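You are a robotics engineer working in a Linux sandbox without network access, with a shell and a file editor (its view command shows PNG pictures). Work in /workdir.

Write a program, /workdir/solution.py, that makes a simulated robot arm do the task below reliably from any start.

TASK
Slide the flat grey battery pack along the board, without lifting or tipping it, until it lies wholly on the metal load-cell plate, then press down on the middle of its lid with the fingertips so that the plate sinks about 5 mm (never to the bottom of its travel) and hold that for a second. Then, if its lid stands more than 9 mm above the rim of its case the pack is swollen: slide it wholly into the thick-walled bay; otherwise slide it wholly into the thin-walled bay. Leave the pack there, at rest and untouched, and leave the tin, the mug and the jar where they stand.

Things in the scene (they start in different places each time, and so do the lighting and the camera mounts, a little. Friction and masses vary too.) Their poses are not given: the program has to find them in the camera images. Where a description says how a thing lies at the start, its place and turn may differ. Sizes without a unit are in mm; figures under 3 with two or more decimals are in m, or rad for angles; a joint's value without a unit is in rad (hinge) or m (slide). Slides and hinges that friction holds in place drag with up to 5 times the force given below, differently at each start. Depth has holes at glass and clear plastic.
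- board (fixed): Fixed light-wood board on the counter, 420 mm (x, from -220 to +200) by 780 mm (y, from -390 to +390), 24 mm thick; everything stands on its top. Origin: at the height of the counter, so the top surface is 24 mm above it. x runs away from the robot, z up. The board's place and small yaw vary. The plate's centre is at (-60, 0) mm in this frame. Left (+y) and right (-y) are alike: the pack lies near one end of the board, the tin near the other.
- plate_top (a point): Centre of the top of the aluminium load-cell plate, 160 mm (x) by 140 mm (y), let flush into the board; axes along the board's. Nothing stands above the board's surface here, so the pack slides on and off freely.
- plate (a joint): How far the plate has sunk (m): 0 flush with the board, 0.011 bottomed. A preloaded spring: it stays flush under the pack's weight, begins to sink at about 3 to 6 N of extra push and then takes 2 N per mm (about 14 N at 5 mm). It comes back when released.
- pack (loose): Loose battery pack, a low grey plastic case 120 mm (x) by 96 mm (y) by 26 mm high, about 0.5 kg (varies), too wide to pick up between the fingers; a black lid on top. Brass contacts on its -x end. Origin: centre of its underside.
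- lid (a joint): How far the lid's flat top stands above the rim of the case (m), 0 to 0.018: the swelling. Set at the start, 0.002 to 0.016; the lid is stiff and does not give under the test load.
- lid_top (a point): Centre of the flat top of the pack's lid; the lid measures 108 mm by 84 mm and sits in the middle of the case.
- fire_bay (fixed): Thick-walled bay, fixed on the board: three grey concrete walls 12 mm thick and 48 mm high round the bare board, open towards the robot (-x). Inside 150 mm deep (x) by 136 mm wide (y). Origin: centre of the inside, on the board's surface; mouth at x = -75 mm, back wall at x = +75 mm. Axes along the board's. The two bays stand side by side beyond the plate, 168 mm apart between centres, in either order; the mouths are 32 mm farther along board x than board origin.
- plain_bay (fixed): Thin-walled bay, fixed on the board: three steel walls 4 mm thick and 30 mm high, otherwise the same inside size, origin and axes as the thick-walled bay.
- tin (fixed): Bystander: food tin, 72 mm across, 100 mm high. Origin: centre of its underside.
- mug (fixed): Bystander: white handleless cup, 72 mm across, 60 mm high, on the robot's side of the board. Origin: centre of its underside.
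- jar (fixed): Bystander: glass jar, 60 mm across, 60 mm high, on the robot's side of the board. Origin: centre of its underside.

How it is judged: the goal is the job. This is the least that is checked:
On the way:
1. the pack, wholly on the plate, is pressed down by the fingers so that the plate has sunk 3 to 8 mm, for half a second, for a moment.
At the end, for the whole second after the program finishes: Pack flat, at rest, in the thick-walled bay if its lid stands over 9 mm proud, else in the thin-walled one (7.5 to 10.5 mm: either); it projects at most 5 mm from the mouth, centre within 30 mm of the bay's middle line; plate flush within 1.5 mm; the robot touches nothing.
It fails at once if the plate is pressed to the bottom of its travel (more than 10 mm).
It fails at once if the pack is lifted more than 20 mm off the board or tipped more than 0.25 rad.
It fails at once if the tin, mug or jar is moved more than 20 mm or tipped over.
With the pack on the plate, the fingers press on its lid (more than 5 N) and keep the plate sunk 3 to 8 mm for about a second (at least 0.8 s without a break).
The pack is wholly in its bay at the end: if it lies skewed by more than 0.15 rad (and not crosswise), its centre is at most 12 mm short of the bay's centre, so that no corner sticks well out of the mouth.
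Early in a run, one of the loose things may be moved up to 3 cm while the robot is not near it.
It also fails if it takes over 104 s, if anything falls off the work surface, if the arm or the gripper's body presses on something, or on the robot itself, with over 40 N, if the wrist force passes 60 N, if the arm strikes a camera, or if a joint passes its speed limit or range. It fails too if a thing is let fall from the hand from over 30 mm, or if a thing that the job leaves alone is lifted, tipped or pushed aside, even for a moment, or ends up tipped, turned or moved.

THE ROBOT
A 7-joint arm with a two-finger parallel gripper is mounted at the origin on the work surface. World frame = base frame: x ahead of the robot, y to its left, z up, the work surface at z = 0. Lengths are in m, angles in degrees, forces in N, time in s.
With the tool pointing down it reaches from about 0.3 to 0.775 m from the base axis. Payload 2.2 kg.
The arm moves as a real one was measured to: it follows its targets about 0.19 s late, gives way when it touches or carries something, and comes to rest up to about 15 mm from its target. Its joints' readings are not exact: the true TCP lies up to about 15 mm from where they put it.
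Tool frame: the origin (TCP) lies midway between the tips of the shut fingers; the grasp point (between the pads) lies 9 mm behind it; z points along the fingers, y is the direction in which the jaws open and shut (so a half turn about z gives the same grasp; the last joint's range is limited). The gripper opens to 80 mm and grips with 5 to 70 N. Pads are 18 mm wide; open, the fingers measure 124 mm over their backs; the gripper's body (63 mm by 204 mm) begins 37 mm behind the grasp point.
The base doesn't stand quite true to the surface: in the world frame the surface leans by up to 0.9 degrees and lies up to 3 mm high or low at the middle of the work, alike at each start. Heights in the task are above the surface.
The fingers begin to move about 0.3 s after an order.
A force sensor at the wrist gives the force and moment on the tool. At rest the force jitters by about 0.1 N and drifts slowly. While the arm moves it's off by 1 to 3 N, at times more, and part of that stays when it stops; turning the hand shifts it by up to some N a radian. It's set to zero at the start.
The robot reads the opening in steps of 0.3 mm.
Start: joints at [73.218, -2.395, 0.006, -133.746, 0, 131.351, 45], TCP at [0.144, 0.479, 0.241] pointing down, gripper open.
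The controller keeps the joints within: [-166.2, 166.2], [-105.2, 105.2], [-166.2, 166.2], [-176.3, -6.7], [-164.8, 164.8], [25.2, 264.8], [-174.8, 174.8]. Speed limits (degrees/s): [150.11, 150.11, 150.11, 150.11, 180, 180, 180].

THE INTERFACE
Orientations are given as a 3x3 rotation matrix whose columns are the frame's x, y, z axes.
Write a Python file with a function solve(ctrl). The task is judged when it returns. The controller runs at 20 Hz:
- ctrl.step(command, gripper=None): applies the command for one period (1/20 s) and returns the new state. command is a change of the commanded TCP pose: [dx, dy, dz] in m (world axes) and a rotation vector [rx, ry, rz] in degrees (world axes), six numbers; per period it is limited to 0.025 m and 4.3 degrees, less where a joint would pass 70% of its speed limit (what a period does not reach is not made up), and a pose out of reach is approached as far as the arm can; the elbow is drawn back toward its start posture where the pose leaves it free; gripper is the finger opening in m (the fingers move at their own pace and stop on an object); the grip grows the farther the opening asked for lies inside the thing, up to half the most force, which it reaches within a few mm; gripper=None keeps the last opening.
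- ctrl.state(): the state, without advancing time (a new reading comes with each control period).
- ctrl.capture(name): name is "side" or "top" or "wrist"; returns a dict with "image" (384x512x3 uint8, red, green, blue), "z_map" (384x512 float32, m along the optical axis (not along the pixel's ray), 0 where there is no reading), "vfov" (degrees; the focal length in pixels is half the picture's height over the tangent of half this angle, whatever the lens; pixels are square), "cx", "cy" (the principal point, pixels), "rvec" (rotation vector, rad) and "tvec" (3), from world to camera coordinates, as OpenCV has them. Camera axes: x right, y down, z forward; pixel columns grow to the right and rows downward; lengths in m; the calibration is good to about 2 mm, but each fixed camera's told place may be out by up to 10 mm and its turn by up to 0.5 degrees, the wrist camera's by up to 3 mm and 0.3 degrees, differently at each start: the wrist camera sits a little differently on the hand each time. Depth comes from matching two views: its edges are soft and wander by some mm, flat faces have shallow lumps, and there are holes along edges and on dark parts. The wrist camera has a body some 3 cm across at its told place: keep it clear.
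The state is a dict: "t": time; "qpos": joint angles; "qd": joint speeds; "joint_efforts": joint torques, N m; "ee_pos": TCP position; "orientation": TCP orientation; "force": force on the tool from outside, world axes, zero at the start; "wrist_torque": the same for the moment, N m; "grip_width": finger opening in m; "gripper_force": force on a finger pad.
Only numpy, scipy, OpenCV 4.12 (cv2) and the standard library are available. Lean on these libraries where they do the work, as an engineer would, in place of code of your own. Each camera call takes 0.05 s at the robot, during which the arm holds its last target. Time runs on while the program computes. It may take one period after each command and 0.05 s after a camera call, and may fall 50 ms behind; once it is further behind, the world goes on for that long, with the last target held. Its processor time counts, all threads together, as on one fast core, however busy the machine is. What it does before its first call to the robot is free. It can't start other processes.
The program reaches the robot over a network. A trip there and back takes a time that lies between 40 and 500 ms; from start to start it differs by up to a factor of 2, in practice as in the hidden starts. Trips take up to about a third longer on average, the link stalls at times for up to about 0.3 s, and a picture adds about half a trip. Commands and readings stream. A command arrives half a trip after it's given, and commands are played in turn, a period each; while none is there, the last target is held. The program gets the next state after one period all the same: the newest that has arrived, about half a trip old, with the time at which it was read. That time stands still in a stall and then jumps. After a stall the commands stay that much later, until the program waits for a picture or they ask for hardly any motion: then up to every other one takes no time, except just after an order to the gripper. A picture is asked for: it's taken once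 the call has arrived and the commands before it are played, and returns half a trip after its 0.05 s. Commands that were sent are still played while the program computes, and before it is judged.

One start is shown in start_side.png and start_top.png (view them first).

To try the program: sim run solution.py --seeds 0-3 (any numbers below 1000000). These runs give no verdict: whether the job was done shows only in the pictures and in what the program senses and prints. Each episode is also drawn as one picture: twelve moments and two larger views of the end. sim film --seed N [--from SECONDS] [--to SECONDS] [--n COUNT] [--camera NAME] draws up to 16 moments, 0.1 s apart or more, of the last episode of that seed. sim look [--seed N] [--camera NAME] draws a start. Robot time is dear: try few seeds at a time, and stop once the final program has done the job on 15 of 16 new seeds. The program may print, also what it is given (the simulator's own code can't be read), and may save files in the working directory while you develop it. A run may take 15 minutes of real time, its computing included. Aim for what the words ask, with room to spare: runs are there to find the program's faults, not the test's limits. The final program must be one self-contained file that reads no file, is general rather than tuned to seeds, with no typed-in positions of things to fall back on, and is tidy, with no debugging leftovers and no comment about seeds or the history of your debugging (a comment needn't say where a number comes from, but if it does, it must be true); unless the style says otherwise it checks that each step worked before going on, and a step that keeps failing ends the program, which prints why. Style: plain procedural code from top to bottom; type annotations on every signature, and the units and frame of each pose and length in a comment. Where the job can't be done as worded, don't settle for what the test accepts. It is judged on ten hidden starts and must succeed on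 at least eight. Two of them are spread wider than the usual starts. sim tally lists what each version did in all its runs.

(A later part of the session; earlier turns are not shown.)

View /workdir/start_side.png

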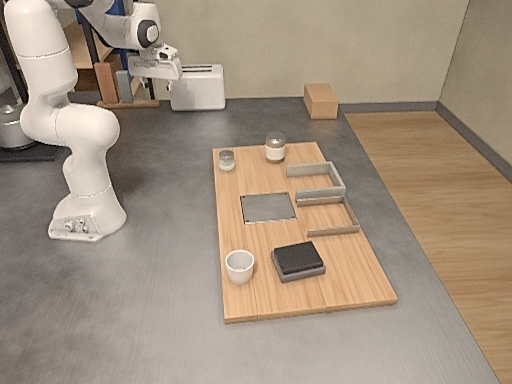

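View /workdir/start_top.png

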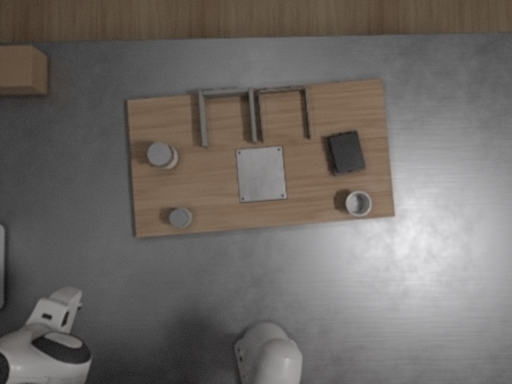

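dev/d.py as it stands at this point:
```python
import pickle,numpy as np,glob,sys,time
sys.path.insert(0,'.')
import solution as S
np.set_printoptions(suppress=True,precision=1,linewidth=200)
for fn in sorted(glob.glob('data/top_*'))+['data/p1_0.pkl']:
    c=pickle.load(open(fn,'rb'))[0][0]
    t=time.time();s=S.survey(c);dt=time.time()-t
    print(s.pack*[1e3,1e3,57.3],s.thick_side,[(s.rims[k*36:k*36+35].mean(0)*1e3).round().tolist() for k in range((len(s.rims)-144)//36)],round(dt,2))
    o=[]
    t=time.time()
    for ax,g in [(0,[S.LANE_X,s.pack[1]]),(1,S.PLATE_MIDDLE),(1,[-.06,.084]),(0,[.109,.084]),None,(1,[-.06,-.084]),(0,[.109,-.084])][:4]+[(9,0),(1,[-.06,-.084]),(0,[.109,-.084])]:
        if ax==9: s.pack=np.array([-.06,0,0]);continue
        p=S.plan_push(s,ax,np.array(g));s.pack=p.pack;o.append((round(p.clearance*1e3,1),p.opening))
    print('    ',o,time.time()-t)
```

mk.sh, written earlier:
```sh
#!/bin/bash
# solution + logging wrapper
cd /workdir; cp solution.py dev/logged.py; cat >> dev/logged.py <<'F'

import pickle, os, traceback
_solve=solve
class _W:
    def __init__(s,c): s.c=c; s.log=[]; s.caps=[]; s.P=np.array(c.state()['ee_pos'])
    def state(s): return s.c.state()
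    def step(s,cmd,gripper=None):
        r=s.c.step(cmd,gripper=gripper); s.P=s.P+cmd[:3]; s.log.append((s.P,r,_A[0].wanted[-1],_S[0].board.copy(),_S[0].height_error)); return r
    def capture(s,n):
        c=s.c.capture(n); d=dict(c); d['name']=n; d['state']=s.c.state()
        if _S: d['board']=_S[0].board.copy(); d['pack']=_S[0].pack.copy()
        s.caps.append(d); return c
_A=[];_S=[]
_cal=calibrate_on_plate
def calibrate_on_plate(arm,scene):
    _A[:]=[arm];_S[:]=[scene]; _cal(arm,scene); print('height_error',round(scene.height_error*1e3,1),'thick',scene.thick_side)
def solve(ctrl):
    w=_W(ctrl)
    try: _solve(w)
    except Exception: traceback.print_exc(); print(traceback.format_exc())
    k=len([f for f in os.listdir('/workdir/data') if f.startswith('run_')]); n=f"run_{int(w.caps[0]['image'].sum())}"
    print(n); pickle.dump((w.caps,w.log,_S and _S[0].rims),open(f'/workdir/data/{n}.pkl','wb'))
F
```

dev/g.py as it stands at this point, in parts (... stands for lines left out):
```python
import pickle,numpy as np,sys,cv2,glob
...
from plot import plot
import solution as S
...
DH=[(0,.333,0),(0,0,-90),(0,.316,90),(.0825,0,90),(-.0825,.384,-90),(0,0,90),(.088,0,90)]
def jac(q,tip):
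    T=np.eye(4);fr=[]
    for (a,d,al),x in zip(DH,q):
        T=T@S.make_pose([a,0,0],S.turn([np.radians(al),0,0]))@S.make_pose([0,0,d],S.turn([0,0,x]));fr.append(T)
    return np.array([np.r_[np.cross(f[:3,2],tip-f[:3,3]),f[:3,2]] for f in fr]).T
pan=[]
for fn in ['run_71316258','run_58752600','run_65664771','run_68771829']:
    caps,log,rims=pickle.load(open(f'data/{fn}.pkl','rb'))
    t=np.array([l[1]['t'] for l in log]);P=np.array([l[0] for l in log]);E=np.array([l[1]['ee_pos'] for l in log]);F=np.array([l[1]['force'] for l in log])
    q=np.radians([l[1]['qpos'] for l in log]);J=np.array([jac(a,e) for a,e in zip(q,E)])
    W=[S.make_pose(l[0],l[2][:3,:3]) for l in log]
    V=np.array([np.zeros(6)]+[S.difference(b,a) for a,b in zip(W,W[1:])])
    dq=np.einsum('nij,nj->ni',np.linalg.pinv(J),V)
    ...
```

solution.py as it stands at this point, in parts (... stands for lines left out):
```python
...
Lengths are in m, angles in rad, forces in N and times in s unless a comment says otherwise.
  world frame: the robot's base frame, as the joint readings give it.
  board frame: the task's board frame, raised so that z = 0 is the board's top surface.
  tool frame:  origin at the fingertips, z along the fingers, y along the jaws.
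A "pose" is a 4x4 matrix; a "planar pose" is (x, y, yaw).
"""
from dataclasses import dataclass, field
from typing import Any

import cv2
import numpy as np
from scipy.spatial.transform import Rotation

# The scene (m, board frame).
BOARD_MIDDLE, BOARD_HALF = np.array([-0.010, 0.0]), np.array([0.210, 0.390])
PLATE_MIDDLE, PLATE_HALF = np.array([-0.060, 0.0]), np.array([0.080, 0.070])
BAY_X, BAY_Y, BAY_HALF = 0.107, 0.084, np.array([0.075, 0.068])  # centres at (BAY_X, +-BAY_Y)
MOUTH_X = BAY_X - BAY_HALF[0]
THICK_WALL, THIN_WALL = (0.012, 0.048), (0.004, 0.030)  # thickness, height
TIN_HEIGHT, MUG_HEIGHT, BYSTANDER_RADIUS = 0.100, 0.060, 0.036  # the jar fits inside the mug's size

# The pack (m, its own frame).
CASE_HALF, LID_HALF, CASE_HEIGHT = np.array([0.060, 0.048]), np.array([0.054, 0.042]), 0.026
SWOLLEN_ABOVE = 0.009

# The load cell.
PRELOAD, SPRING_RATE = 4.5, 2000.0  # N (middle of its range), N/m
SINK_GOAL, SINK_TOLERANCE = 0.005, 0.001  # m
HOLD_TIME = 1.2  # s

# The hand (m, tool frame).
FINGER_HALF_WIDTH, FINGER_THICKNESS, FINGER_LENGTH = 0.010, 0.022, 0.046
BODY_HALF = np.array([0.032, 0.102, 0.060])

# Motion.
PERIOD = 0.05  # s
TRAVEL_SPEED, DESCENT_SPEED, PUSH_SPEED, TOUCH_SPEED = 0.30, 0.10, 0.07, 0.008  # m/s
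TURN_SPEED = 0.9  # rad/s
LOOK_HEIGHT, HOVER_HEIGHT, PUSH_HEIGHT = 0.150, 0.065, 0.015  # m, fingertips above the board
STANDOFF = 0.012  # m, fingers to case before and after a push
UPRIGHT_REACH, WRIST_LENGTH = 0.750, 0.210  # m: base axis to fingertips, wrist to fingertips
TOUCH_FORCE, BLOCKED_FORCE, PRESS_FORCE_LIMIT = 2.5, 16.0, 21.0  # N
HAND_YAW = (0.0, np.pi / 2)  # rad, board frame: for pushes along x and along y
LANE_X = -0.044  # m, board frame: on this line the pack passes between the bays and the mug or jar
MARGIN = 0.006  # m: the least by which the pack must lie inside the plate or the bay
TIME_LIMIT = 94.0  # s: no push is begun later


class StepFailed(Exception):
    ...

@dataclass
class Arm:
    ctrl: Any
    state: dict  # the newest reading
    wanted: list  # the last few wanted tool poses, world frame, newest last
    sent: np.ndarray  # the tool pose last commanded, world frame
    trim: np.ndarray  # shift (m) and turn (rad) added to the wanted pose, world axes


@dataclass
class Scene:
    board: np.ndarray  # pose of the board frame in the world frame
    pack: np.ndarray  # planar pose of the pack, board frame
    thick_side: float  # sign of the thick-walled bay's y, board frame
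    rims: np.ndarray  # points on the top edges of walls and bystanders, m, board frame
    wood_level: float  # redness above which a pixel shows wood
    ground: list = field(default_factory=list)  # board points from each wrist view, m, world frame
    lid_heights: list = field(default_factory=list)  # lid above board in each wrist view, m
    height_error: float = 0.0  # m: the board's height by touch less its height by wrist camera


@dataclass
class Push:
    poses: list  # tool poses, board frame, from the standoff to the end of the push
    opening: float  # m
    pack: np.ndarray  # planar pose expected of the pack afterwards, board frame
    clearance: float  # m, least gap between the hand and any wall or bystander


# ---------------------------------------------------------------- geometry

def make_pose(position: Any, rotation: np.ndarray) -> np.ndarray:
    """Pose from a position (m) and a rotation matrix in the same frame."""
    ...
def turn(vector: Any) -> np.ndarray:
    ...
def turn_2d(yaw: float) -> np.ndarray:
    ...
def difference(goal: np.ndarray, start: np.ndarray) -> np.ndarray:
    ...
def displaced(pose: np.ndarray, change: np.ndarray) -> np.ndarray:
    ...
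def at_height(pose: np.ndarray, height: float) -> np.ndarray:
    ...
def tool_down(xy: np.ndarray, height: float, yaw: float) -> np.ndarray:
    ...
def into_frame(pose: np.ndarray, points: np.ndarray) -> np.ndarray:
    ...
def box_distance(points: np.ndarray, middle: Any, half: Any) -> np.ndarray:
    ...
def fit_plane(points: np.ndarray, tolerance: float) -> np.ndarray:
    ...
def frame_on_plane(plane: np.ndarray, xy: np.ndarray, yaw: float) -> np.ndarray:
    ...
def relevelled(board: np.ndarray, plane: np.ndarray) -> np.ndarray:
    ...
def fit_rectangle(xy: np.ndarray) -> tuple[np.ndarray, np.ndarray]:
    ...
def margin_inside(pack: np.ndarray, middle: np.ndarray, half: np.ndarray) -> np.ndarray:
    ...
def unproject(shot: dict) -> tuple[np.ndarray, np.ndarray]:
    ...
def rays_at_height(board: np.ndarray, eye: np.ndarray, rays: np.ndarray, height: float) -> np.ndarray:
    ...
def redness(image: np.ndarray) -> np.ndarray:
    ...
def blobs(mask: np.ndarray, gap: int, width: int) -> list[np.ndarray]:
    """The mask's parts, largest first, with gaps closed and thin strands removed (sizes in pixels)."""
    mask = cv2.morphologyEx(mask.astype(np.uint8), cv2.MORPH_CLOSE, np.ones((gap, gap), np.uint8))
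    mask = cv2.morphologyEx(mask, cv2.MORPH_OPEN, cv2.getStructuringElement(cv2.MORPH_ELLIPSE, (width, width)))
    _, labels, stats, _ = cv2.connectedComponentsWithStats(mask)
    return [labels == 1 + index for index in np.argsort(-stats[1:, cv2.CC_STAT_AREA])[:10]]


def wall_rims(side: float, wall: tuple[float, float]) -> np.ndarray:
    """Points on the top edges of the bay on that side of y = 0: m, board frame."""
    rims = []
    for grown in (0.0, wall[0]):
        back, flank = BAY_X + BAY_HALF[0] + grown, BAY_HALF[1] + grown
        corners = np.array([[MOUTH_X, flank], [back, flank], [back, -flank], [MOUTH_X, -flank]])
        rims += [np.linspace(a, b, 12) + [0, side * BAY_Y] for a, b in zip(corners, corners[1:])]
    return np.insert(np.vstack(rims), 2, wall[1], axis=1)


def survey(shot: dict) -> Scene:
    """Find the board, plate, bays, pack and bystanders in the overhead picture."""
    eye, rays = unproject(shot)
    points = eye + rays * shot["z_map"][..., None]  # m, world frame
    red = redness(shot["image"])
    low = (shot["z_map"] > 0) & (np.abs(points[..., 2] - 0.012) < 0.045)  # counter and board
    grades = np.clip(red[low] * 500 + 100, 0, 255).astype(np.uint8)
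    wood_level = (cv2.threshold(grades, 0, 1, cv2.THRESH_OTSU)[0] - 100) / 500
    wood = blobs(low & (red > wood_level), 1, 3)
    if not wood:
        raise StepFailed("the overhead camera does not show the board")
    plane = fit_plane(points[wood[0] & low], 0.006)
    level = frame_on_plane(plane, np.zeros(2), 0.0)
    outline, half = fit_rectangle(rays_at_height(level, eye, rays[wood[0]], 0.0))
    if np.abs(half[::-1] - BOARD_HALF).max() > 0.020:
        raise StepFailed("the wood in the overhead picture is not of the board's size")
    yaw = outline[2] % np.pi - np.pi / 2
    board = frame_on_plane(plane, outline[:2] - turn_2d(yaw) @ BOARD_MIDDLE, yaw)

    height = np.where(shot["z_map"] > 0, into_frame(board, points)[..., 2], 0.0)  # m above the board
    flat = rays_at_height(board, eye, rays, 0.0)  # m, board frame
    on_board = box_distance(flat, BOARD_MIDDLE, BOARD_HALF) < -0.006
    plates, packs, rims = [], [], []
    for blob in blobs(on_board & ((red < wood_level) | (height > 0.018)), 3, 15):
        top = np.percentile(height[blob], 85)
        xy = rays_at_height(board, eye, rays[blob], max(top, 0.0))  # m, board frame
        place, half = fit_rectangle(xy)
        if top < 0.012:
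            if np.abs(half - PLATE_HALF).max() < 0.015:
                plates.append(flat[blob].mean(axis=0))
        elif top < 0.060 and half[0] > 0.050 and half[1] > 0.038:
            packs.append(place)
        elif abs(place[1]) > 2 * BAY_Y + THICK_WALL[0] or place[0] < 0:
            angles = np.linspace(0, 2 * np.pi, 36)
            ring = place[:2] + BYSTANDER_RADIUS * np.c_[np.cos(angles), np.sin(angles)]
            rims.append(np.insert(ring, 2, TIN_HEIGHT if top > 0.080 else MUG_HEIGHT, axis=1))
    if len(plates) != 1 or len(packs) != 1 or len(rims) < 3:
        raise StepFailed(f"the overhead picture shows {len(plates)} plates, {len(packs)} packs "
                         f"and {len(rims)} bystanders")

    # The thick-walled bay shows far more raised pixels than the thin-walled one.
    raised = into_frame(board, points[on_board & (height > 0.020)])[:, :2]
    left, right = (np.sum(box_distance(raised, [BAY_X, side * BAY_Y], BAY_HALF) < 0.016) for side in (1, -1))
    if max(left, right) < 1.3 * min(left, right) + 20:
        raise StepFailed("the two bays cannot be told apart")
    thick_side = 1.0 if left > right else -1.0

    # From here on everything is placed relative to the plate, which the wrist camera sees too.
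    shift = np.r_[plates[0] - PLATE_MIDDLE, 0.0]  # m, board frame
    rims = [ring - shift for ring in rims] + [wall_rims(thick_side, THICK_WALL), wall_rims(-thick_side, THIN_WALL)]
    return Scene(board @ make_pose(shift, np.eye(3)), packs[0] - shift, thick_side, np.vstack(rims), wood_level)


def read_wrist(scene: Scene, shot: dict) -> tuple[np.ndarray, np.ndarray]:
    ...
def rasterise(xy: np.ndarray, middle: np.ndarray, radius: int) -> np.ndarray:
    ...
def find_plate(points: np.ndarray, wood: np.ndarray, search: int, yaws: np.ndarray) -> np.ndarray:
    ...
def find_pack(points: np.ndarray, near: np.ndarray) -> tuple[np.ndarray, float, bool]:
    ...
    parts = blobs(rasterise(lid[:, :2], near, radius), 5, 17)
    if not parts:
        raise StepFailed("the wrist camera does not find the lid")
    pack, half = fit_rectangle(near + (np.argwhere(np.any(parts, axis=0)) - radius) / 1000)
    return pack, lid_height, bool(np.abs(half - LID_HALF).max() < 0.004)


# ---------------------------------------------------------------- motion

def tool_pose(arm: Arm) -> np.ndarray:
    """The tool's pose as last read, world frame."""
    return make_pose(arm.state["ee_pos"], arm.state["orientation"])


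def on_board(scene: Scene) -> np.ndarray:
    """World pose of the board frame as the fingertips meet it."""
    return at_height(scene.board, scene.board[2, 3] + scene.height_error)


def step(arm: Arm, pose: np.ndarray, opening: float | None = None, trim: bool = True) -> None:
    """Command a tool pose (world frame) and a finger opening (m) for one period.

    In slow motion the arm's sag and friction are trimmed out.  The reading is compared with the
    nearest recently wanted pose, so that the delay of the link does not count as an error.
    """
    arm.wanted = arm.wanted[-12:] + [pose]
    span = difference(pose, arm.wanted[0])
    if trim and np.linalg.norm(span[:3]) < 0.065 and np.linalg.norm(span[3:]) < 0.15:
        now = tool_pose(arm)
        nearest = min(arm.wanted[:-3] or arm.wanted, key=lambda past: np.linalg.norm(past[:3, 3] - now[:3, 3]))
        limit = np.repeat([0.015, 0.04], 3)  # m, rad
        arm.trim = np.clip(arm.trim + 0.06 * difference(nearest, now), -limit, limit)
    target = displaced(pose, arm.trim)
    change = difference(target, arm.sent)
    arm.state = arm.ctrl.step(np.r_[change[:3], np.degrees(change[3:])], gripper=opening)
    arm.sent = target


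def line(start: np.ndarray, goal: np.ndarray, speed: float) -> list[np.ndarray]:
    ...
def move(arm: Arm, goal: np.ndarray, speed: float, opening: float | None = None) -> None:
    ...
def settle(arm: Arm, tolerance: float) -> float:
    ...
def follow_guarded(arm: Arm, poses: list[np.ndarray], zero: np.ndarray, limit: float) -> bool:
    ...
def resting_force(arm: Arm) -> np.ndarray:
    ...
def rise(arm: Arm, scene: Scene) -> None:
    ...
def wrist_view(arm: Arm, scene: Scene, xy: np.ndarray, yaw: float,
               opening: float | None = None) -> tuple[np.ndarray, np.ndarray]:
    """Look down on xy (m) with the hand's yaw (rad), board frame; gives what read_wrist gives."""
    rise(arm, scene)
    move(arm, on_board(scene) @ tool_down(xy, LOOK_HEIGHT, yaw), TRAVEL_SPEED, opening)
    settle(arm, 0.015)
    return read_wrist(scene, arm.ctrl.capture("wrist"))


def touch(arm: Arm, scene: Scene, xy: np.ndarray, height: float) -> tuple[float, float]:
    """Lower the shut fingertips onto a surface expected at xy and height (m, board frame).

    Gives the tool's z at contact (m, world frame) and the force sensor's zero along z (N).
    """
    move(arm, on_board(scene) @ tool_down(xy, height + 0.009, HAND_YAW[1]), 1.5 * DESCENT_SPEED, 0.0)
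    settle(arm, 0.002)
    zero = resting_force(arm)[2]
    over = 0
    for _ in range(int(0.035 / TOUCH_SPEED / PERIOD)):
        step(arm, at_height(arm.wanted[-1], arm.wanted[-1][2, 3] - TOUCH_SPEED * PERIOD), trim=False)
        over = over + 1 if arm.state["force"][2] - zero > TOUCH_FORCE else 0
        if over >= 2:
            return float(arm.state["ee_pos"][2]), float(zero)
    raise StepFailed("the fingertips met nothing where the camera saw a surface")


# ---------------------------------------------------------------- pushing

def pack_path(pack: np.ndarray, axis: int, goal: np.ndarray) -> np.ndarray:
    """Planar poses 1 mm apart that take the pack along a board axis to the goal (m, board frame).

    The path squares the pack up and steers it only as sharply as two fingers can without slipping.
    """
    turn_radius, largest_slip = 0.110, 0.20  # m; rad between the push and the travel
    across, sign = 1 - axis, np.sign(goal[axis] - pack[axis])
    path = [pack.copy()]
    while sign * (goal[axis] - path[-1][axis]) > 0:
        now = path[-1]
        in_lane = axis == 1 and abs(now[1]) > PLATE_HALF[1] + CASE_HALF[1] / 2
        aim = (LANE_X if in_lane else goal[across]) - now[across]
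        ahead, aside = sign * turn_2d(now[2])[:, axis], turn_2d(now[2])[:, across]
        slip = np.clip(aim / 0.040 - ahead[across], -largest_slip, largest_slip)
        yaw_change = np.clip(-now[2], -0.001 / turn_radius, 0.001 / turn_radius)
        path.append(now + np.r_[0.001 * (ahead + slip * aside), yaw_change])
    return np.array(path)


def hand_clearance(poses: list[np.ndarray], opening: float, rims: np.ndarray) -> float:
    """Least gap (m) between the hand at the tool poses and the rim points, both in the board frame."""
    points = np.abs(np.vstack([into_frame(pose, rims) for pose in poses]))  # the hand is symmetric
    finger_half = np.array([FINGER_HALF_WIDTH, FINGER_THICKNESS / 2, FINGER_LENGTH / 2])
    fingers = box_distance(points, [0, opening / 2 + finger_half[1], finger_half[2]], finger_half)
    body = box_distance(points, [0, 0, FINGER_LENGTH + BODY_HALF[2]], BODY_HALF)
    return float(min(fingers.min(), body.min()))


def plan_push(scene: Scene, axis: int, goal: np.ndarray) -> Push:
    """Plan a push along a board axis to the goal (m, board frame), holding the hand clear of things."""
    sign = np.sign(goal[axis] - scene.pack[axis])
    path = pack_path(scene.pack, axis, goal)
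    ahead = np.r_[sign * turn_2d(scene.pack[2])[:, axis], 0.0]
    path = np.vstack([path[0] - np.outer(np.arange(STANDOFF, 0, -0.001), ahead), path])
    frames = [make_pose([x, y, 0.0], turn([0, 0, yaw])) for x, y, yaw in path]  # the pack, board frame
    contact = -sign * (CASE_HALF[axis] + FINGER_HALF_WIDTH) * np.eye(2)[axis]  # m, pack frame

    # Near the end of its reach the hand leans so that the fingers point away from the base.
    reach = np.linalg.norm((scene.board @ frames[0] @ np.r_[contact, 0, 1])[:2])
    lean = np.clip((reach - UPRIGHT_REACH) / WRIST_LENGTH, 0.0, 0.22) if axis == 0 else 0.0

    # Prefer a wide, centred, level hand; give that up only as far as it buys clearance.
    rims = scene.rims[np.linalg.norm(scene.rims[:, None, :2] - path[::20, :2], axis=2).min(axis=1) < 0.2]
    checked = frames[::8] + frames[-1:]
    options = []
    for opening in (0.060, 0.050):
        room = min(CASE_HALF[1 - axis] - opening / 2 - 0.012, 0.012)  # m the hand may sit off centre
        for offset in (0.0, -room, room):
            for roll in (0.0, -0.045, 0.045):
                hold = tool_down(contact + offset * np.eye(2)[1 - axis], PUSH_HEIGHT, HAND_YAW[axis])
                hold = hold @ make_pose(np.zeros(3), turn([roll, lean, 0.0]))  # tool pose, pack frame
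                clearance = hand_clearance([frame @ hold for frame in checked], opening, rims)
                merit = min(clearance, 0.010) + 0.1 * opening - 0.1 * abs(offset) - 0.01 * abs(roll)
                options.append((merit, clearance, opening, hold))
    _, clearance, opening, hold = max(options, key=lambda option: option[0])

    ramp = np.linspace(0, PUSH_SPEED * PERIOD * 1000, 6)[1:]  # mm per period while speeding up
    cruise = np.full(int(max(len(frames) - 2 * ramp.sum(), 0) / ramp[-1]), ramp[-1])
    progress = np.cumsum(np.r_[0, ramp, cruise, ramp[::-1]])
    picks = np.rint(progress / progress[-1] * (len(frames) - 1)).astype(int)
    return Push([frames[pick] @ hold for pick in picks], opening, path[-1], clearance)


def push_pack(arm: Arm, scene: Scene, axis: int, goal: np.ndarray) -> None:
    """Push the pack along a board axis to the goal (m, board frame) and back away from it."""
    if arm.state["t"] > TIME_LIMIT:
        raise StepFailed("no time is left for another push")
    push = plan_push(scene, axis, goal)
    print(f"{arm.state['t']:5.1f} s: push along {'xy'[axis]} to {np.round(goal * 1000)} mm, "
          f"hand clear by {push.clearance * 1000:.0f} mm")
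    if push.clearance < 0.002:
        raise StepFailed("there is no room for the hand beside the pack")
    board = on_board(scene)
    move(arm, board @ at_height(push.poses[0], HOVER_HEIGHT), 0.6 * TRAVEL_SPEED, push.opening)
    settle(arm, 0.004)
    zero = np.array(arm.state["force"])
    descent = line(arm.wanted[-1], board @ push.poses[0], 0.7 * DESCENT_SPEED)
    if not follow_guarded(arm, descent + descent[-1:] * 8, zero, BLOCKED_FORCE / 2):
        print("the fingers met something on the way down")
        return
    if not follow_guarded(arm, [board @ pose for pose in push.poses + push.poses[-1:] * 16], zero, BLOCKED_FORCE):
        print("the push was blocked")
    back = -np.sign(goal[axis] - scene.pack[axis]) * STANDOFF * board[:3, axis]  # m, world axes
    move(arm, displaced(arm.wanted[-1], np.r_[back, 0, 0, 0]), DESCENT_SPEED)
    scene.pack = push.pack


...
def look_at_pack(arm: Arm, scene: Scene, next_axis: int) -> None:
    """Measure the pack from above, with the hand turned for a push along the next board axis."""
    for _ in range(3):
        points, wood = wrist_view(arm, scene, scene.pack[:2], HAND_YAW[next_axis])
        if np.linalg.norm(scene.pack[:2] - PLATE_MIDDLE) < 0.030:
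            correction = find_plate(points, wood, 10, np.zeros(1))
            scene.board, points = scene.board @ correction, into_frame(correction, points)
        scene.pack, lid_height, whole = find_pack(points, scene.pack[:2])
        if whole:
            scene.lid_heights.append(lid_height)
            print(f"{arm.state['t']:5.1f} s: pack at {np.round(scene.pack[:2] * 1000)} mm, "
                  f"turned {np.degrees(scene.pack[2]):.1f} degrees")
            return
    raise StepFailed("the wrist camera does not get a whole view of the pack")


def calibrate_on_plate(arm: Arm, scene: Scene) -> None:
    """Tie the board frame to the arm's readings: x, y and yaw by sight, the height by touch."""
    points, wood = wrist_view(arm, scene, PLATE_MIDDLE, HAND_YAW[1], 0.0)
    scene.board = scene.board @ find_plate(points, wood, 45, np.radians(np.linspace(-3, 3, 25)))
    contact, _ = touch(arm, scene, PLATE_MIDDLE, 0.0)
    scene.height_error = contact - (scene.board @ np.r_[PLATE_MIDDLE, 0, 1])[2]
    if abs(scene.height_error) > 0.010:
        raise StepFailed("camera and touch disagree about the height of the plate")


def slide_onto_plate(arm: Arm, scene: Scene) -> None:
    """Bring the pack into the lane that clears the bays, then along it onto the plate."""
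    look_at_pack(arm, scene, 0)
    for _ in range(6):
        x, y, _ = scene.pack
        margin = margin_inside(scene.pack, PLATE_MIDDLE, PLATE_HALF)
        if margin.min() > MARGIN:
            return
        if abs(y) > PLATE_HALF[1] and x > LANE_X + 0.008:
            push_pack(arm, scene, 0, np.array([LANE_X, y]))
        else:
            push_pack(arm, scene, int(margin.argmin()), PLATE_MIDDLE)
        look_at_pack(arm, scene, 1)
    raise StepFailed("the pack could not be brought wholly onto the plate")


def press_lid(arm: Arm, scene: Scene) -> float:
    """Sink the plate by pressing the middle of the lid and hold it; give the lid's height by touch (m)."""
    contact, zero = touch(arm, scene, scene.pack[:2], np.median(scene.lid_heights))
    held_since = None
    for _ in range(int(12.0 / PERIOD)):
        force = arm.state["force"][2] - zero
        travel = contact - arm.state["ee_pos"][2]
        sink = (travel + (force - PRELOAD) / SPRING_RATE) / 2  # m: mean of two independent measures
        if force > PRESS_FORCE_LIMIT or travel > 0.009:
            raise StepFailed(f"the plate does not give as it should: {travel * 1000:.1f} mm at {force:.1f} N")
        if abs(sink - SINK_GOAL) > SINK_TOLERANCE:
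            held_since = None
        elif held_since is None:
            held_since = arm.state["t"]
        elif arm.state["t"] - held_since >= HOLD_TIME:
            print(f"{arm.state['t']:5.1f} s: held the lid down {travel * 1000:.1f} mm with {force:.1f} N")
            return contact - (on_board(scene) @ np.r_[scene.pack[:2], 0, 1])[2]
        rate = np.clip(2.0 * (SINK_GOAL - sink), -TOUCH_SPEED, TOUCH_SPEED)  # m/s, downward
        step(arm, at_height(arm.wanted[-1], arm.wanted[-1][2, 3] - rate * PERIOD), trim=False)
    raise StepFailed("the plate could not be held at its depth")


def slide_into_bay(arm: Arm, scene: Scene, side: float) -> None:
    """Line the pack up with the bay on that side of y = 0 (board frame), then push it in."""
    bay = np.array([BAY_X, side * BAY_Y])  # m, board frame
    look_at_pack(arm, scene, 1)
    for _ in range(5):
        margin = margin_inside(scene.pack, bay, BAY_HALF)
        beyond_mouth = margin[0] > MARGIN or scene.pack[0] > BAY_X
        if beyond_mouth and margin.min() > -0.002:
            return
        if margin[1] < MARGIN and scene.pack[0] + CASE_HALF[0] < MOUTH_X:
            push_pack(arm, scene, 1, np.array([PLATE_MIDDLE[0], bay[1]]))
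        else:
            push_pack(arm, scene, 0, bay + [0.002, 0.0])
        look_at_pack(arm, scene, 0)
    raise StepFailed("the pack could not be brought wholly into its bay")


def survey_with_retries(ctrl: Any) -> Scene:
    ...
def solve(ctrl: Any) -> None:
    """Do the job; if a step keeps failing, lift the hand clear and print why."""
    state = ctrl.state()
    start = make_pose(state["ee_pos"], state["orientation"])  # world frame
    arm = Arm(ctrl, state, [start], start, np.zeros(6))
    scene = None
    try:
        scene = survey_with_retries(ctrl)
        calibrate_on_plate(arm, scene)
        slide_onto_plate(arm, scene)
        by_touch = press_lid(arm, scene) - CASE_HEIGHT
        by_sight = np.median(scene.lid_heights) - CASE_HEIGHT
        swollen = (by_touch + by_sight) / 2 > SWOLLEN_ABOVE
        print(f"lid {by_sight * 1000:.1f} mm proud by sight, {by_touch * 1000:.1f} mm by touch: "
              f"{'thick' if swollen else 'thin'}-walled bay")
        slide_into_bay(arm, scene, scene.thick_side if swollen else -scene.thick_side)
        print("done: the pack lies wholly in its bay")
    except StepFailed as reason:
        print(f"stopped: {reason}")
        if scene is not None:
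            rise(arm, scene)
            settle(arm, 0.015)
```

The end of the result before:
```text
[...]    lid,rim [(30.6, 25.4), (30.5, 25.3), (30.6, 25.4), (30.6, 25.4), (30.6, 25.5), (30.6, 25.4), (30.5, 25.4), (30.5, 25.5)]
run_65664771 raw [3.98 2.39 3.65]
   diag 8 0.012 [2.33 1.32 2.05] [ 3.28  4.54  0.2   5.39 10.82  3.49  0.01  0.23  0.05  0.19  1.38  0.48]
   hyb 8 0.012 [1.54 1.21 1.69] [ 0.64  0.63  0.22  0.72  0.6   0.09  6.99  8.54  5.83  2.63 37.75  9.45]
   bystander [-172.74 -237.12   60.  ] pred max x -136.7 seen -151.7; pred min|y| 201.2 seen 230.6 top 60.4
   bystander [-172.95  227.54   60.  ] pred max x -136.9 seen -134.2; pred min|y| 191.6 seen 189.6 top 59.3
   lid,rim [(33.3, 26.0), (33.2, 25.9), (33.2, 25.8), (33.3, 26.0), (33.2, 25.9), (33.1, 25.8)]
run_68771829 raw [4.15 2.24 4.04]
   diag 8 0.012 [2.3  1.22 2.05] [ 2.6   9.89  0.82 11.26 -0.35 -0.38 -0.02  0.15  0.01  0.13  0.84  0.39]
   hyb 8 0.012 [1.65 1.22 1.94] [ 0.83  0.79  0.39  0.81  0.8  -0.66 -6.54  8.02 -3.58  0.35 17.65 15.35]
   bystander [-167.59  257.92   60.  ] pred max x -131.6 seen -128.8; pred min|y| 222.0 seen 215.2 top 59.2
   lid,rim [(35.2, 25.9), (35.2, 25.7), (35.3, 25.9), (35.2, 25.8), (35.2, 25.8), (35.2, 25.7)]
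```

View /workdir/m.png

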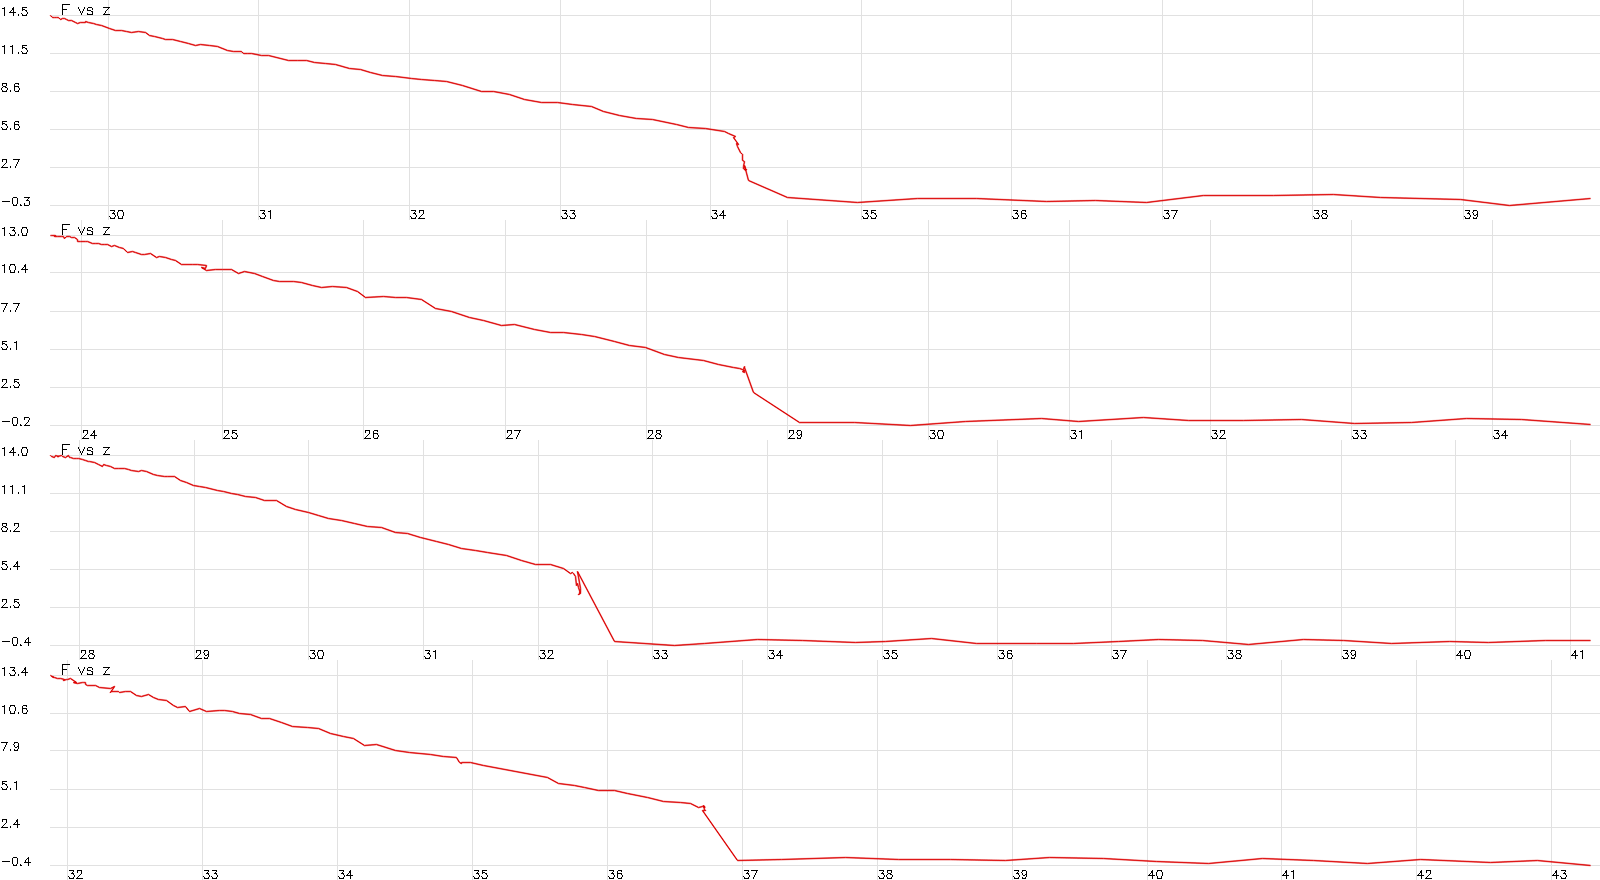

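```bash
cd /workdir; cat > dev/h.py <<'E'
exec(open('dev/g.py').read().split('pan=[]')[0])
D=[]
for fn in ['run_71316258','run_58752600','run_65664771','run_68771829']:
    caps,log,rims=pickle.load(open(f'data/{fn}.pkl','rb'))
    t=np.array([l[1]['t'] for l in log]);P=np.array([l[0] for l in log]);E=np.array([l[1]['ee_pos'] for l in log]);F=np.array([l[1]['force'] for l in log])
    q=np.radians([l[1]['qpos'] for l in log]);J=np.array([jac(a,e) for a,e in zip(q,E)])
    W=[S.make_pose(l[0],l[2][:3,:3]) for l in log]
    V=np.array([np.zeros(6)]+[S.difference(b,a) for a,b in zip(W,W[1:])])
    D.append((t,P,E,F,J,V,np.einsum('nij,nj->ni',np.linalg.pinv(J),V)))
res=[]
for d in (7,8,9):
 for width in (.004,.008,.014):
  for kx in (0,400,750,'iso'):
   for visc in ([],[1,3],[1,3,5],[0,1,2,3,4,5]):
    AA=[];ee=[]
    for t,P,E,F,J,V,dq in D:
        s=np.zeros(7);Ss=[];vs=[];v=np.zeros(7)
        for x in dq: s=np.clip(s+x/width,-1,1);Ss.append(s);v=v+.5*(x/.05-v);vs.append(v)
        Ss=np.array(Ss);vs=np.array(vs);e=P[:-d]-E[d:]
        sp=np.linalg.norm(V[:,:3],axis=1)*20
        m=(np.array([sp[max(0,i-8):i+4].max() for i in range(len(sp))])<.085)[:-d]&(F[d:,2]<2.5)
        K=np.diag([40,30,50,25,35,25,10.])+J.transpose(0,2,1)@np.diag([kx]*3+[15]*3)@J if kx not in (0,'iso') else np.eye(7)*35
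        if kx=='iso': K=K+J[:,:3].transpose(0,2,1)@J[:,:3]*400
        G=J[:,:3]@np.linalg.inv(K)
        A=np.concatenate([G[...,:6]*Ss[:,None,:6],G[...,visc]*vs[:,None,visc]],2)[:-d]
        AA.append(A[m]);ee.append(e[m])
    A=np.vstack(AA);e=np.vstack(ee);w=np.linalg.lstsq(A.reshape(-1,A.shape[2]),e.ravel(),rcond=None)[0];r=((e-A@w)*1e3).std(0)
    res.append((np.linalg.norm(r),d,width,kx,len(visc),r,w))
for kx in (0,400,750,'iso'):
  for n in (0,2,3,6): print(*min([r for r in res if r[3]==kx and r[4]==n],key=lambda r:r[0])[1:])
E
python3 dev/h.py
```

```text
9 0.008 0 0 [3.18 1.93 2.36] [0.03 0.33 0.01 0.34 0.14 0.18]
8 0.014 0 2 [3.03 1.69 2.25] [0.08 0.24 0.04 0.28 0.08 0.24 4.04 2.44]
8 0.014 0 3 [2.89 1.66 2.14] [ 0.08  0.23  0.04  0.26  0.11  0.14  6.13  5.65 13.98]
8 0.014 0 6 [2.9  1.62 2.14] [ 0.07  0.23  0.04  0.26  0.05  0.14  0.09  6.13  0.6   5.65 20.29 13.99]
8 0.014 400 0 [1.9  1.64 1.63] [ 0.63  0.99  0.38  0.88 -0.01 -0.26]
8 0.014 400 2 [1.87 1.62 1.54] [ 0.64  0.8   0.4   0.87  0.11 -0.05  5.07  0.18]
8 0.014 400 3 [1.87 1.61 1.54] [ 0.64  0.8   0.4   0.86  0.12 -0.15  6.21  0.57  6.4 ]
8 0.014 400 6 [1.87 1.59 1.54] [ 0.58  0.8   0.38  0.86  0.02 -0.16  2.63  6.17  2.85  0.57 39.83  6.39]
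8 0.014 750 0 [1.84 1.66 1.66] [ 1.06  1.37  0.63  1.26 -0.35 -0.34]
8 0.014 750 2 [1.82 1.63 1.58] [ 1.08  1.11  0.65  1.26 -0.13 -0.06  7.46 -0.23]
8 0.014 750 3 [1.82 1.62 1.58] [ 1.08  1.11  0.65  1.24 -0.11 -0.21  8.89  0.52  9.31]
8 0.014 750 6 [1.82 1.6  1.58] [ 0.97  1.11  0.63  1.24 -0.27 -0.21  4.59  8.83  4.35  0.52 62.18  9.29]
8 0.014 iso 0 [1.96 1.65 1.64] [ 0.66  1.    0.29  1.17 -0.63 -0.05]
8 0.014 iso 2 [1.9  1.62 1.55] [ 0.66  0.8   0.29  1.11 -0.43  0.13  5.52  1.  ]
8 0.014 iso 3 [1.9  1.62 1.54] [ 0.66  0.8   0.29  1.08 -0.41  0.03  5.99  3.1   9.62]
8 0.014 iso 6 [1.9  1.57 1.54] [  0.6    0.8    0.28   1.09  -0.85   0.03   2.09   5.96   4.75   3.05 195.97   9.5 ]
```

```bash
cd /workdir; cat > dev/edit1.py <<'E'
s=open('solution.py').read()
def rep(a,b):
    global s
    assert s.count(a)==1,(s.count(a),a)
    s=s.replace(a,b)
rep("SINK_GOAL, SINK_TOLERANCE = 0.005, 0.001","SINK_GOAL, SINK_TOLERANCE = 0.005, 0.0007")
rep("""# Motion.
""","""# The arm: modified Denavit-Hartenberg rows (a in m, d in m, alpha in degrees), and a model of its
# joint friction and stiffness that predicts how far it trails its target.
LINKS = ((0, 0.333, 0), (0, 0, -90), (0, 0.316, 90), (0.0825, 0, 90), (-0.0825, 0.384, -90), (0, 0, 90), (0.088, 0, 90))
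JOINT_FRICTION = np.array([0.65, 1.0, 0.3, 1.15, 0.0, 0.0, 0.0])  # N m
JOINT_STIFFNESS, TOOL_STIFFNESS = 35.0, 400.0  # N m/rad, N/m
REVERSAL_ANGLE = 0.008  # rad a joint turns while its friction builds up

# Motion.
""")
rep("= 0.30, 0.10, 0.07, 0.008","= 0.30, 0.10, 0.06, 0.008")
rep("LOOK_HEIGHT, HOVER_HEIGHT, PUSH_HEIGHT = 0.150, 0.065, 0.015  # m, fingertips above the board","LOOK_HEIGHT, HOVER_HEIGHT, PUSH_HEIGHT = 0.150, 0.065, 0.014  # m, fingertips above the board\nSHUT = 0.002  # m, finger opening for touching and pressing")
rep("2.5, 16.0, 21.0","2.5, 12.0, 20.0")
rep("""    trim: np.ndarray  # shift (m) and turn (rad) added to the wanted pose, world axes
""","""    trim: np.ndarray  # shift (m) and turn (rad) added to the wanted pose, world axes
    drag: np.ndarray  # per joint, the signed share of its friction now acting (-1 to 1)
""")
rep("""    rims: np.ndarray  # points on the top edges of walls and bystanders, m, board frame
""","""    bystanders: np.ndarray  # per row the centre of the top of the tin, mug or jar, m, board frame
""")
rep("""    height_error: float = 0.0  # m: the board's height by touch less its height by wrist camera
""","""    touched: np.ndarray | None = None  # where the fingertips met the bare plate, m, world frame
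""")
rep("""    clearance: float  # m, least gap between the hand and any wall or bystander""","""    clearance: float  # m, least gap of the hand to walls and bystanders, and of the pack to bystanders""")
rep('''def wall_rims(side: float, wall: tuple[float, float]) -> np.ndarray:
    """Points on the top edges of the bay on that side of y = 0: m, board frame."""
    rims = []
    for grown in (0.0, wall[0]):
        back, flank = BAY_X + BAY_HALF[0] + grown, BAY_HALF[1] + grown
        corners = np.array([[MOUTH_X, flank], [back, flank], [back, -flank], [MOUTH_X, -flank]])
        rims += [np.linspace(a, b, 12) + [0, side * BAY_Y] for a, b in zip(corners, corners[1:])]
    return np.insert(np.vstack(rims), 2, wall[1], axis=1)


''','')
rep('''def pack_path(''','''def wall_rims(scene: Scene) -> np.ndarray:
    """Points on the top edges of both bays' walls: m, board frame."""
    rims = []
    for side, (thickness, height) in ((scene.thick_side, THICK_WALL), (-scene.thick_side, THIN_WALL)):
        for grown in (0.0, thickness):
            back, flank = BAY_X + BAY_HALF[0] + grown, BAY_HALF[1] + grown
            corners = np.array([[MOUTH_X, flank, 0], [back, flank, 0], [back, -flank, 0], [MOUTH_X, -flank, 0]])
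            rims += [np.linspace(a, b, 12) + [0, side * BAY_Y, height] for a, b in zip(corners, corners[1:])]
    return np.vstack(rims)


def bystander_rims(scene: Scene) -> np.ndarray:
    """Points on the top edges of the tin, the mug and the jar: m, board frame."""
    angles = np.linspace(0, 2 * np.pi, 32, endpoint=False)
    ring = BYSTANDER_RADIUS * np.c_[np.cos(angles), np.sin(angles), np.zeros(len(angles))]
    return np.vstack([top + ring for top in scene.bystanders])


def pack_path(''')
rep("plates, packs, rims = [], [], []","plates, packs, bystanders = [], [], []")
rep('''            angles = np.linspace(0, 2 * np.pi, 36)
            ring = place[:2] + BYSTANDER_RADIUS * np.c_[np.cos(angles), np.sin(angles)]
            rims.append(np.insert(ring, 2, TIN_HEIGHT if top > 0.080 else MUG_HEIGHT, axis=1))
''','''            bystanders.append([place[0], place[1], TIN_HEIGHT if top > 0.080 else MUG_HEIGHT])
''')
rep("len(rims) < 3","len(bystanders) < 3");rep("{len(rims)} by","{len(bystanders)} by")
rep('''    rims = [ring - shift for ring in rims] + [wall_rims(thick_side, THICK_WALL), wall_rims(-thick_side, THIN_WALL)]
    return Scene(board @ make_pose(shift, np.eye(3)), packs[0] - shift, thick_side, np.vstack(rims), wood_level)
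''','''    return Scene(board @ make_pose(shift, np.eye(3)), packs[0] - shift, thick_side, bystanders - shift, wood_level)
''')
rep('''# ---------------------------------------------------------------- motion
''','''def refine_bystanders(scene: Scene, points: np.ndarray) -> None:
    """Move each bystander towards the pack if the wrist points (m, board frame) show it nearer."""
    tall = points[points[:, 2] > MUG_HEIGHT - 0.008]
    for top in scene.bystanders:
        offsets = tall[tall[:, 2] < top[2] + 0.008, :2] - top[:2]
        offsets = offsets[np.linalg.norm(offsets, axis=1) < BYSTANDER_RADIUS + 0.020]
        if len(offsets) > 300:
            towards = (scene.pack[:2] - top[:2]) / np.linalg.norm(scene.pack[:2] - top[:2])
            top[:2] += towards * max(np.percentile(offsets @ towards, 99) - BYSTANDER_RADIUS, 0.0)


# ---------------------------------------------------------------- motion
''')
rep('''    return at_height(scene.board, scene.board[2, 3] + scene.height_error)
''','''    error = 0.0 if scene.touched is None else into_frame(scene.board, scene.touched)[2]  # m
    return at_height(scene.board, scene.board[2, 3] + error)


def jacobian(state: dict) -> np.ndarray:
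    """The tool's shift (m) and turn (rad) along the world axes per rad of each joint."""
    link, columns = np.eye(4), []
    for (a, d, alpha), angle in zip(LINKS, np.radians(state["qpos"])):
        link = link @ make_pose([a, 0, 0], turn([np.radians(alpha), 0, 0])) @ make_pose([0, 0, d], turn([0, 0, angle]))
        columns.append(np.r_[np.cross(link[:3, 2], state["ee_pos"] - link[:3, 3]), link[:3, 2]])
    return np.transpose(columns)


def friction_lead(arm: Arm, change: np.ndarray) -> np.ndarray:
    """The shift (m, world axes) that offsets joint friction once the tool is to move by the change."""
    matrix = jacobian(arm.state)
    arm.drag = np.clip(arm.drag + np.linalg.pinv(matrix) @ change / REVERSAL_ANGLE, -1, 1)
    stiffness = JOINT_STIFFNESS * np.eye(7) + TOOL_STIFFNESS * matrix[:3].T @ matrix[:3]
    return matrix[:3] @ np.linalg.solve(stiffness, JOINT_FRICTION * arm.drag)
''')
rep('''In slow motion the arm's sag and friction are trimmed out.  The reading is compared with the
    nearest recently wanted pose, so that the delay of the link does not count as an error.
    """
    arm.wanted = arm.wanted[-12:] + [pose]
''','''Friction is offset in advance; in slow motion the remaining error is trimmed out.  The reading is
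    compared with the nearest recently wanted pose, so that the link's delay does not count as an error.
    """
    lead = friction_lead(arm, difference(pose, arm.wanted[-1]))
    arm.wanted = arm.wanted[-16:] + [pose]
''')
rep("< 0.065 and np.linalg.norm(span[3:]) < 0.15","< 0.070 and np.linalg.norm(span[3:]) < 0.2")
rep("target = displaced(pose, arm.trim)","target = displaced(pose, arm.trim + np.r_[lead, 0, 0, 0])")
rep('''def touch(arm: Arm, scene: Scene, xy: np.ndarray, height: float) -> tuple[float, float]:''','''def touch(arm: Arm, scene: Scene, xy: np.ndarray, height: float) -> tuple[np.ndarray, float]:''')
rep("Gives the tool's z at contact","Gives the tool's position at contact")
rep("1.5 * DESCENT_SPEED, 0.0)","1.5 * DESCENT_SPEED, SHUT)")
rep("HAND_YAW[1], 0.0)","HAND_YAW[1], SHUT)")
rep('''    over = 0
    for _ in range(int(0.035 / TOUCH_SPEED / PERIOD)):
''','''    for _ in range(int(0.035 / TOUCH_SPEED / PERIOD)):
        before = arm.state
''')
rep('''        over = over + 1 if arm.state["force"][2] - zero > TOUCH_FORCE else 0
        if over >= 2:
            return float(arm.state["ee_pos"][2]), float(zero)
''','''        pressing = min(before["force"][2], arm.state["force"][2]) - zero > TOUCH_FORCE
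        halted = before["ee_pos"][2] - arm.state["ee_pos"][2] < TOUCH_SPEED / 2 * (arm.state["t"] - before["t"])
        if pressing and halted:
            return np.array(arm.state["ee_pos"]), float(zero)
''')
rep('''def hand_clearance(''','''def pack_clearance(path: np.ndarray, rims: np.ndarray) -> float:
    """Least gap (m) in plan between the pack at the planar poses and the rim points; board frame."""
    return float(min(box_distance((rims[:, :2] - pose[:2]) @ turn_2d(pose[2]), 0, CASE_HALF).min() for pose in path[::4]))


def hand_clearance(''')
a=s.index("    # Prefer a wide");b=s.index("    ramp = np.lin")
s=s[:a]+'''    # Prefer a wide, centred, low, level hand; give that up only as far as it buys clearance.
    rims = np.vstack([wall_rims(scene), bystander_rims(scene)])
    rims = rims[np.linalg.norm(rims[:, None, :2] - path[::20, :2], axis=2).min(axis=1) < 0.2]
    checked = frames[::10] + frames[-1:]
    options = []
    for opening, side, lift, roll in product((0.060, 0.050, 0.038), (0, -1, 1), (0.0, 0.003), (0.0, -0.06, 0.06)):
        offset = side * min(CASE_HALF[1 - axis] - opening / 2 - 0.012, 0.010)  # m along the pushed face
        hold = tool_down(contact + offset * np.eye(2)[1 - axis], PUSH_HEIGHT + lift, HAND_YAW[axis])
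        hold = hold @ make_pose(np.zeros(3), turn([roll, lean, 0.0]))  # tool pose, pack frame
        clearance = hand_clearance([frame @ hold for frame in checked], opening, rims)
        merit = min(clearance, 0.012) + 0.15 * (opening - abs(offset)) - 0.3 * lift - 0.015 * abs(roll)
        options.append((merit, clearance, opening, hold))
    _, clearance, opening, hold = max(options, key=lambda option: option[0])
    clearance = min(clearance, pack_clearance(path, bystander_rims(scene)))

'''+s[b:]
rep("from typing import Any","from itertools import product\nfrom typing import Any")
rep('f"hand clear by {','f"clearance {')
rep('"there is no room for the hand beside the pack"','"the push would touch a wall or a bystander"')
rep('''    if not follow_guarded(arm, descent + descent[-1:] * 8, zero, BLOCKED_FORCE / 2):
''','''    if not follow_guarded(arm, descent + descent[-1:] * 8, zero, BLOCKED_FORCE / 2) or settle(arm, 0.003) > 0.007:
''')
rep('''    if not follow_guarded(arm, [board @ pose for pose in push.poses + push.poses[-1:] * 16], zero, BLOCKED_FORCE):
''','''    if follow_guarded(arm, [board @ pose for pose in push.poses + push.poses[-1:] * 8], zero, BLOCKED_FORCE):
        settle(arm, 0.002)
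    else:
''')
rep("descent + descent[-1:] * 8","descent + descent[-1:] * 4")
rep("push.poses[-1:] * 8]","push.poses[-1:] * 4]")
rep('''            scene.lid_heights.append(lid_height)
''','''            scene.lid_heights.append(lid_height)
            refine_bystanders(scene, points)
''')
rep('''    contact, _ = touch(arm, scene, PLATE_MIDDLE, 0.0)
    scene.height_error = contact - (scene.board @ np.r_[PLATE_MIDDLE, 0, 1])[2]
    if abs(scene.height_error) > 0.010:
''','''    scene.touched, _ = touch(arm, scene, PLATE_MIDDLE, 0.0)
    if abs(into_frame(scene.board, scene.touched)[2]) > 0.010:
''')
rep('''        x, y, _ = scene.pack
''','')
rep('''        if abs(y) > PLATE_HALF[1] and x > LANE_X + 0.008:
            push_pack(arm, scene, 0, np.array([LANE_X, y]))
''','''        wall_gap = pack_clearance(pack_path(scene.pack, 1, PLATE_MIDDLE), wall_rims(scene))
        if wall_gap < 0.010 and scene.pack[0] > LANE_X:
            push_pack(arm, scene, 0, np.array([LANE_X, scene.pack[1]]))
''')
rep('travel = contact - arm','travel = contact[2] - arm')
rep("return contact - (on_board(scene) @ np.r_[scene.pack[:2], 0, 1])[2]","return float(into_frame(on_board(scene), contact)[2])")
rep("np.clip(2.0 * (SINK_GOAL","np.clip(4.0 * (SINK_GOAL")
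rep("CASE_HALF[0] < MOUTH_X:","CASE_HALF[0] < MOUTH_X + 0.004:")
rep("start, np.zeros(6))","start, np.zeros(6), np.zeros(7))")
rep("    on_board = box_distance(flat","    within = box_distance(flat");rep("blobs(on_board & ((red","blobs(within & ((red");rep("points[on_board & (height","points[within & (height")
open('solution.py','w').write(s)
E
python3 dev/edit1.py
sed -i 's/_S\[0\].board.copy(),_S\[0\].height_error/on_board(_S[0]),0/; s/round(scene.height_error\*1e3,1)/round(into_frame(scene.board,scene.touched)[2]*1e3,1)/; s/_S and _S\[0\].rims/_S and np.vstack([bystander_rims(_S[0]),wall_rims(_S[0])])/' dev/mk.sh
sed -i 's/\[(s.rims.*\/\/36)\]/(s.bystanders*1e3).round().tolist()/' dev/d.py; python3 dev/d.py | tail -12; dev/mk.sh;  sim run dev/logged.py --seeds 2
```

```text
[-15.3 255.4  12.3] 1.0 [[-24.0, -276.0, 100.0], [-174.0, -248.0, 60.0], [-173.0, 239.0, 60.0]] 0.07
     [(12.0, 0.06), (8.7, 0.06), (12.0, 0.06), (12.0, 0.06), (12.0, 0.06), (12.0, 0.06)] 0.27521181106567383
[  2.2 282.9   2.3] -1.0 [[-16.0, -256.0, 100.0], [-174.0, 281.0, 60.0], [-169.0, -273.0, 60.0]] 0.06
     [(36.2, 0.06), (8.7, 0.06), (12.0, 0.06), (12.0, 0.06), (12.0, 0.06), (12.0, 0.06)] 0.27637767791748047
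[ 31.8 294.4  12.1] 1.0 [[13.0, -263.0, 100.0], [-176.0, -255.0, 60.0], [-175.0, 263.0, 60.0]] 0.07
     [(29.9, 0.06), (8.7, 0.06), (12.0, 0.06), (12.0, 0.06), (12.0, 0.06), (12.0, 0.06)] 0.2895162105560303
[ -4.7 259.8   4.7] 1.0 [[4.0, -250.0, 100.0], [-175.0, 249.0, 60.0], [-173.0, -255.0, 60.0]] 0.06
     [(12.0, 0.06), (8.8, 0.06), (12.0, 0.06), (12.0, 0.06), (12.0, 0.06), (12.0, 0.06)] 0.28347229957580566
[ 31.6 250.4  -7.8] 1.0 [[-11.0, -262.0, 100.0], [-173.0, -254.0, 60.0], [-172.0, 231.0, 60.0]] 0.07
     [(12.0, 0.06), (8.6, 0.06), (12.0, 0.06), (10.0, 0.06), (12.0, 0.06), (12.0, 0.06)] 0.2953972816467285
[   2.4 -280.5  -18.5] -1.0 [[19.0, 263.0, 100.0], [-171.0, -243.0, 60.0], [-180.0, 235.0, 60.0]] 0.1
     [(18.4, 0.06), (8.5, 0.06), (12.0, 0.06), (12.0, 0.06), (12.0, 0.06), (12.0, 0.06)] 0.28704261779785156
seed 2: ran (70.59 s, 0.73 s of it while the program computed)
  peaks (forces smoothed over 0.04 s; joint_speed as a share of its limit): {'wrist_N': 14.76, 'joint_speed': 0.53}
  printed:
    height_error -0.4 thick -1.0
     12.1 s: pack at [ 21. 273.] mm, turned 21.8 degrees
     12.1 s: push along x to [-44. 273.] mm, clearance 33 mm
     23.7 s: pack at [-42. 274.] mm, turned 0.0 degrees
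     23.7 s: push along y to [-60.   0.] mm, clearance 9 mm
     35.1 s: pack at [-60.   0.] mm, turned 0.0 degrees
     43.6 s: held the lid down 5.3 mm with 14.0 N
    lid 4.6 mm proud by sight, 3.2 mm by touch: thin-walled bay
     45.0 s: pack at [-54.   2.] mm, turned 0.0 degrees
     45.0 s: push along y to [-60.  84.] mm, clearance 12 mm
     56.9 s: pack at [-66.  87.] mm, turned 0.0 degrees
     56.9 s: push along x to [109.  84.] mm, clearance 12 mm
     68.9 s: pack at [109.  85.] mm, turned 0.0 degrees
    done: the pack lies wholly in its bay
    run_58752600
seed 2 drawn, picture: /workdir/pics/film_18_2.png
1 run
```

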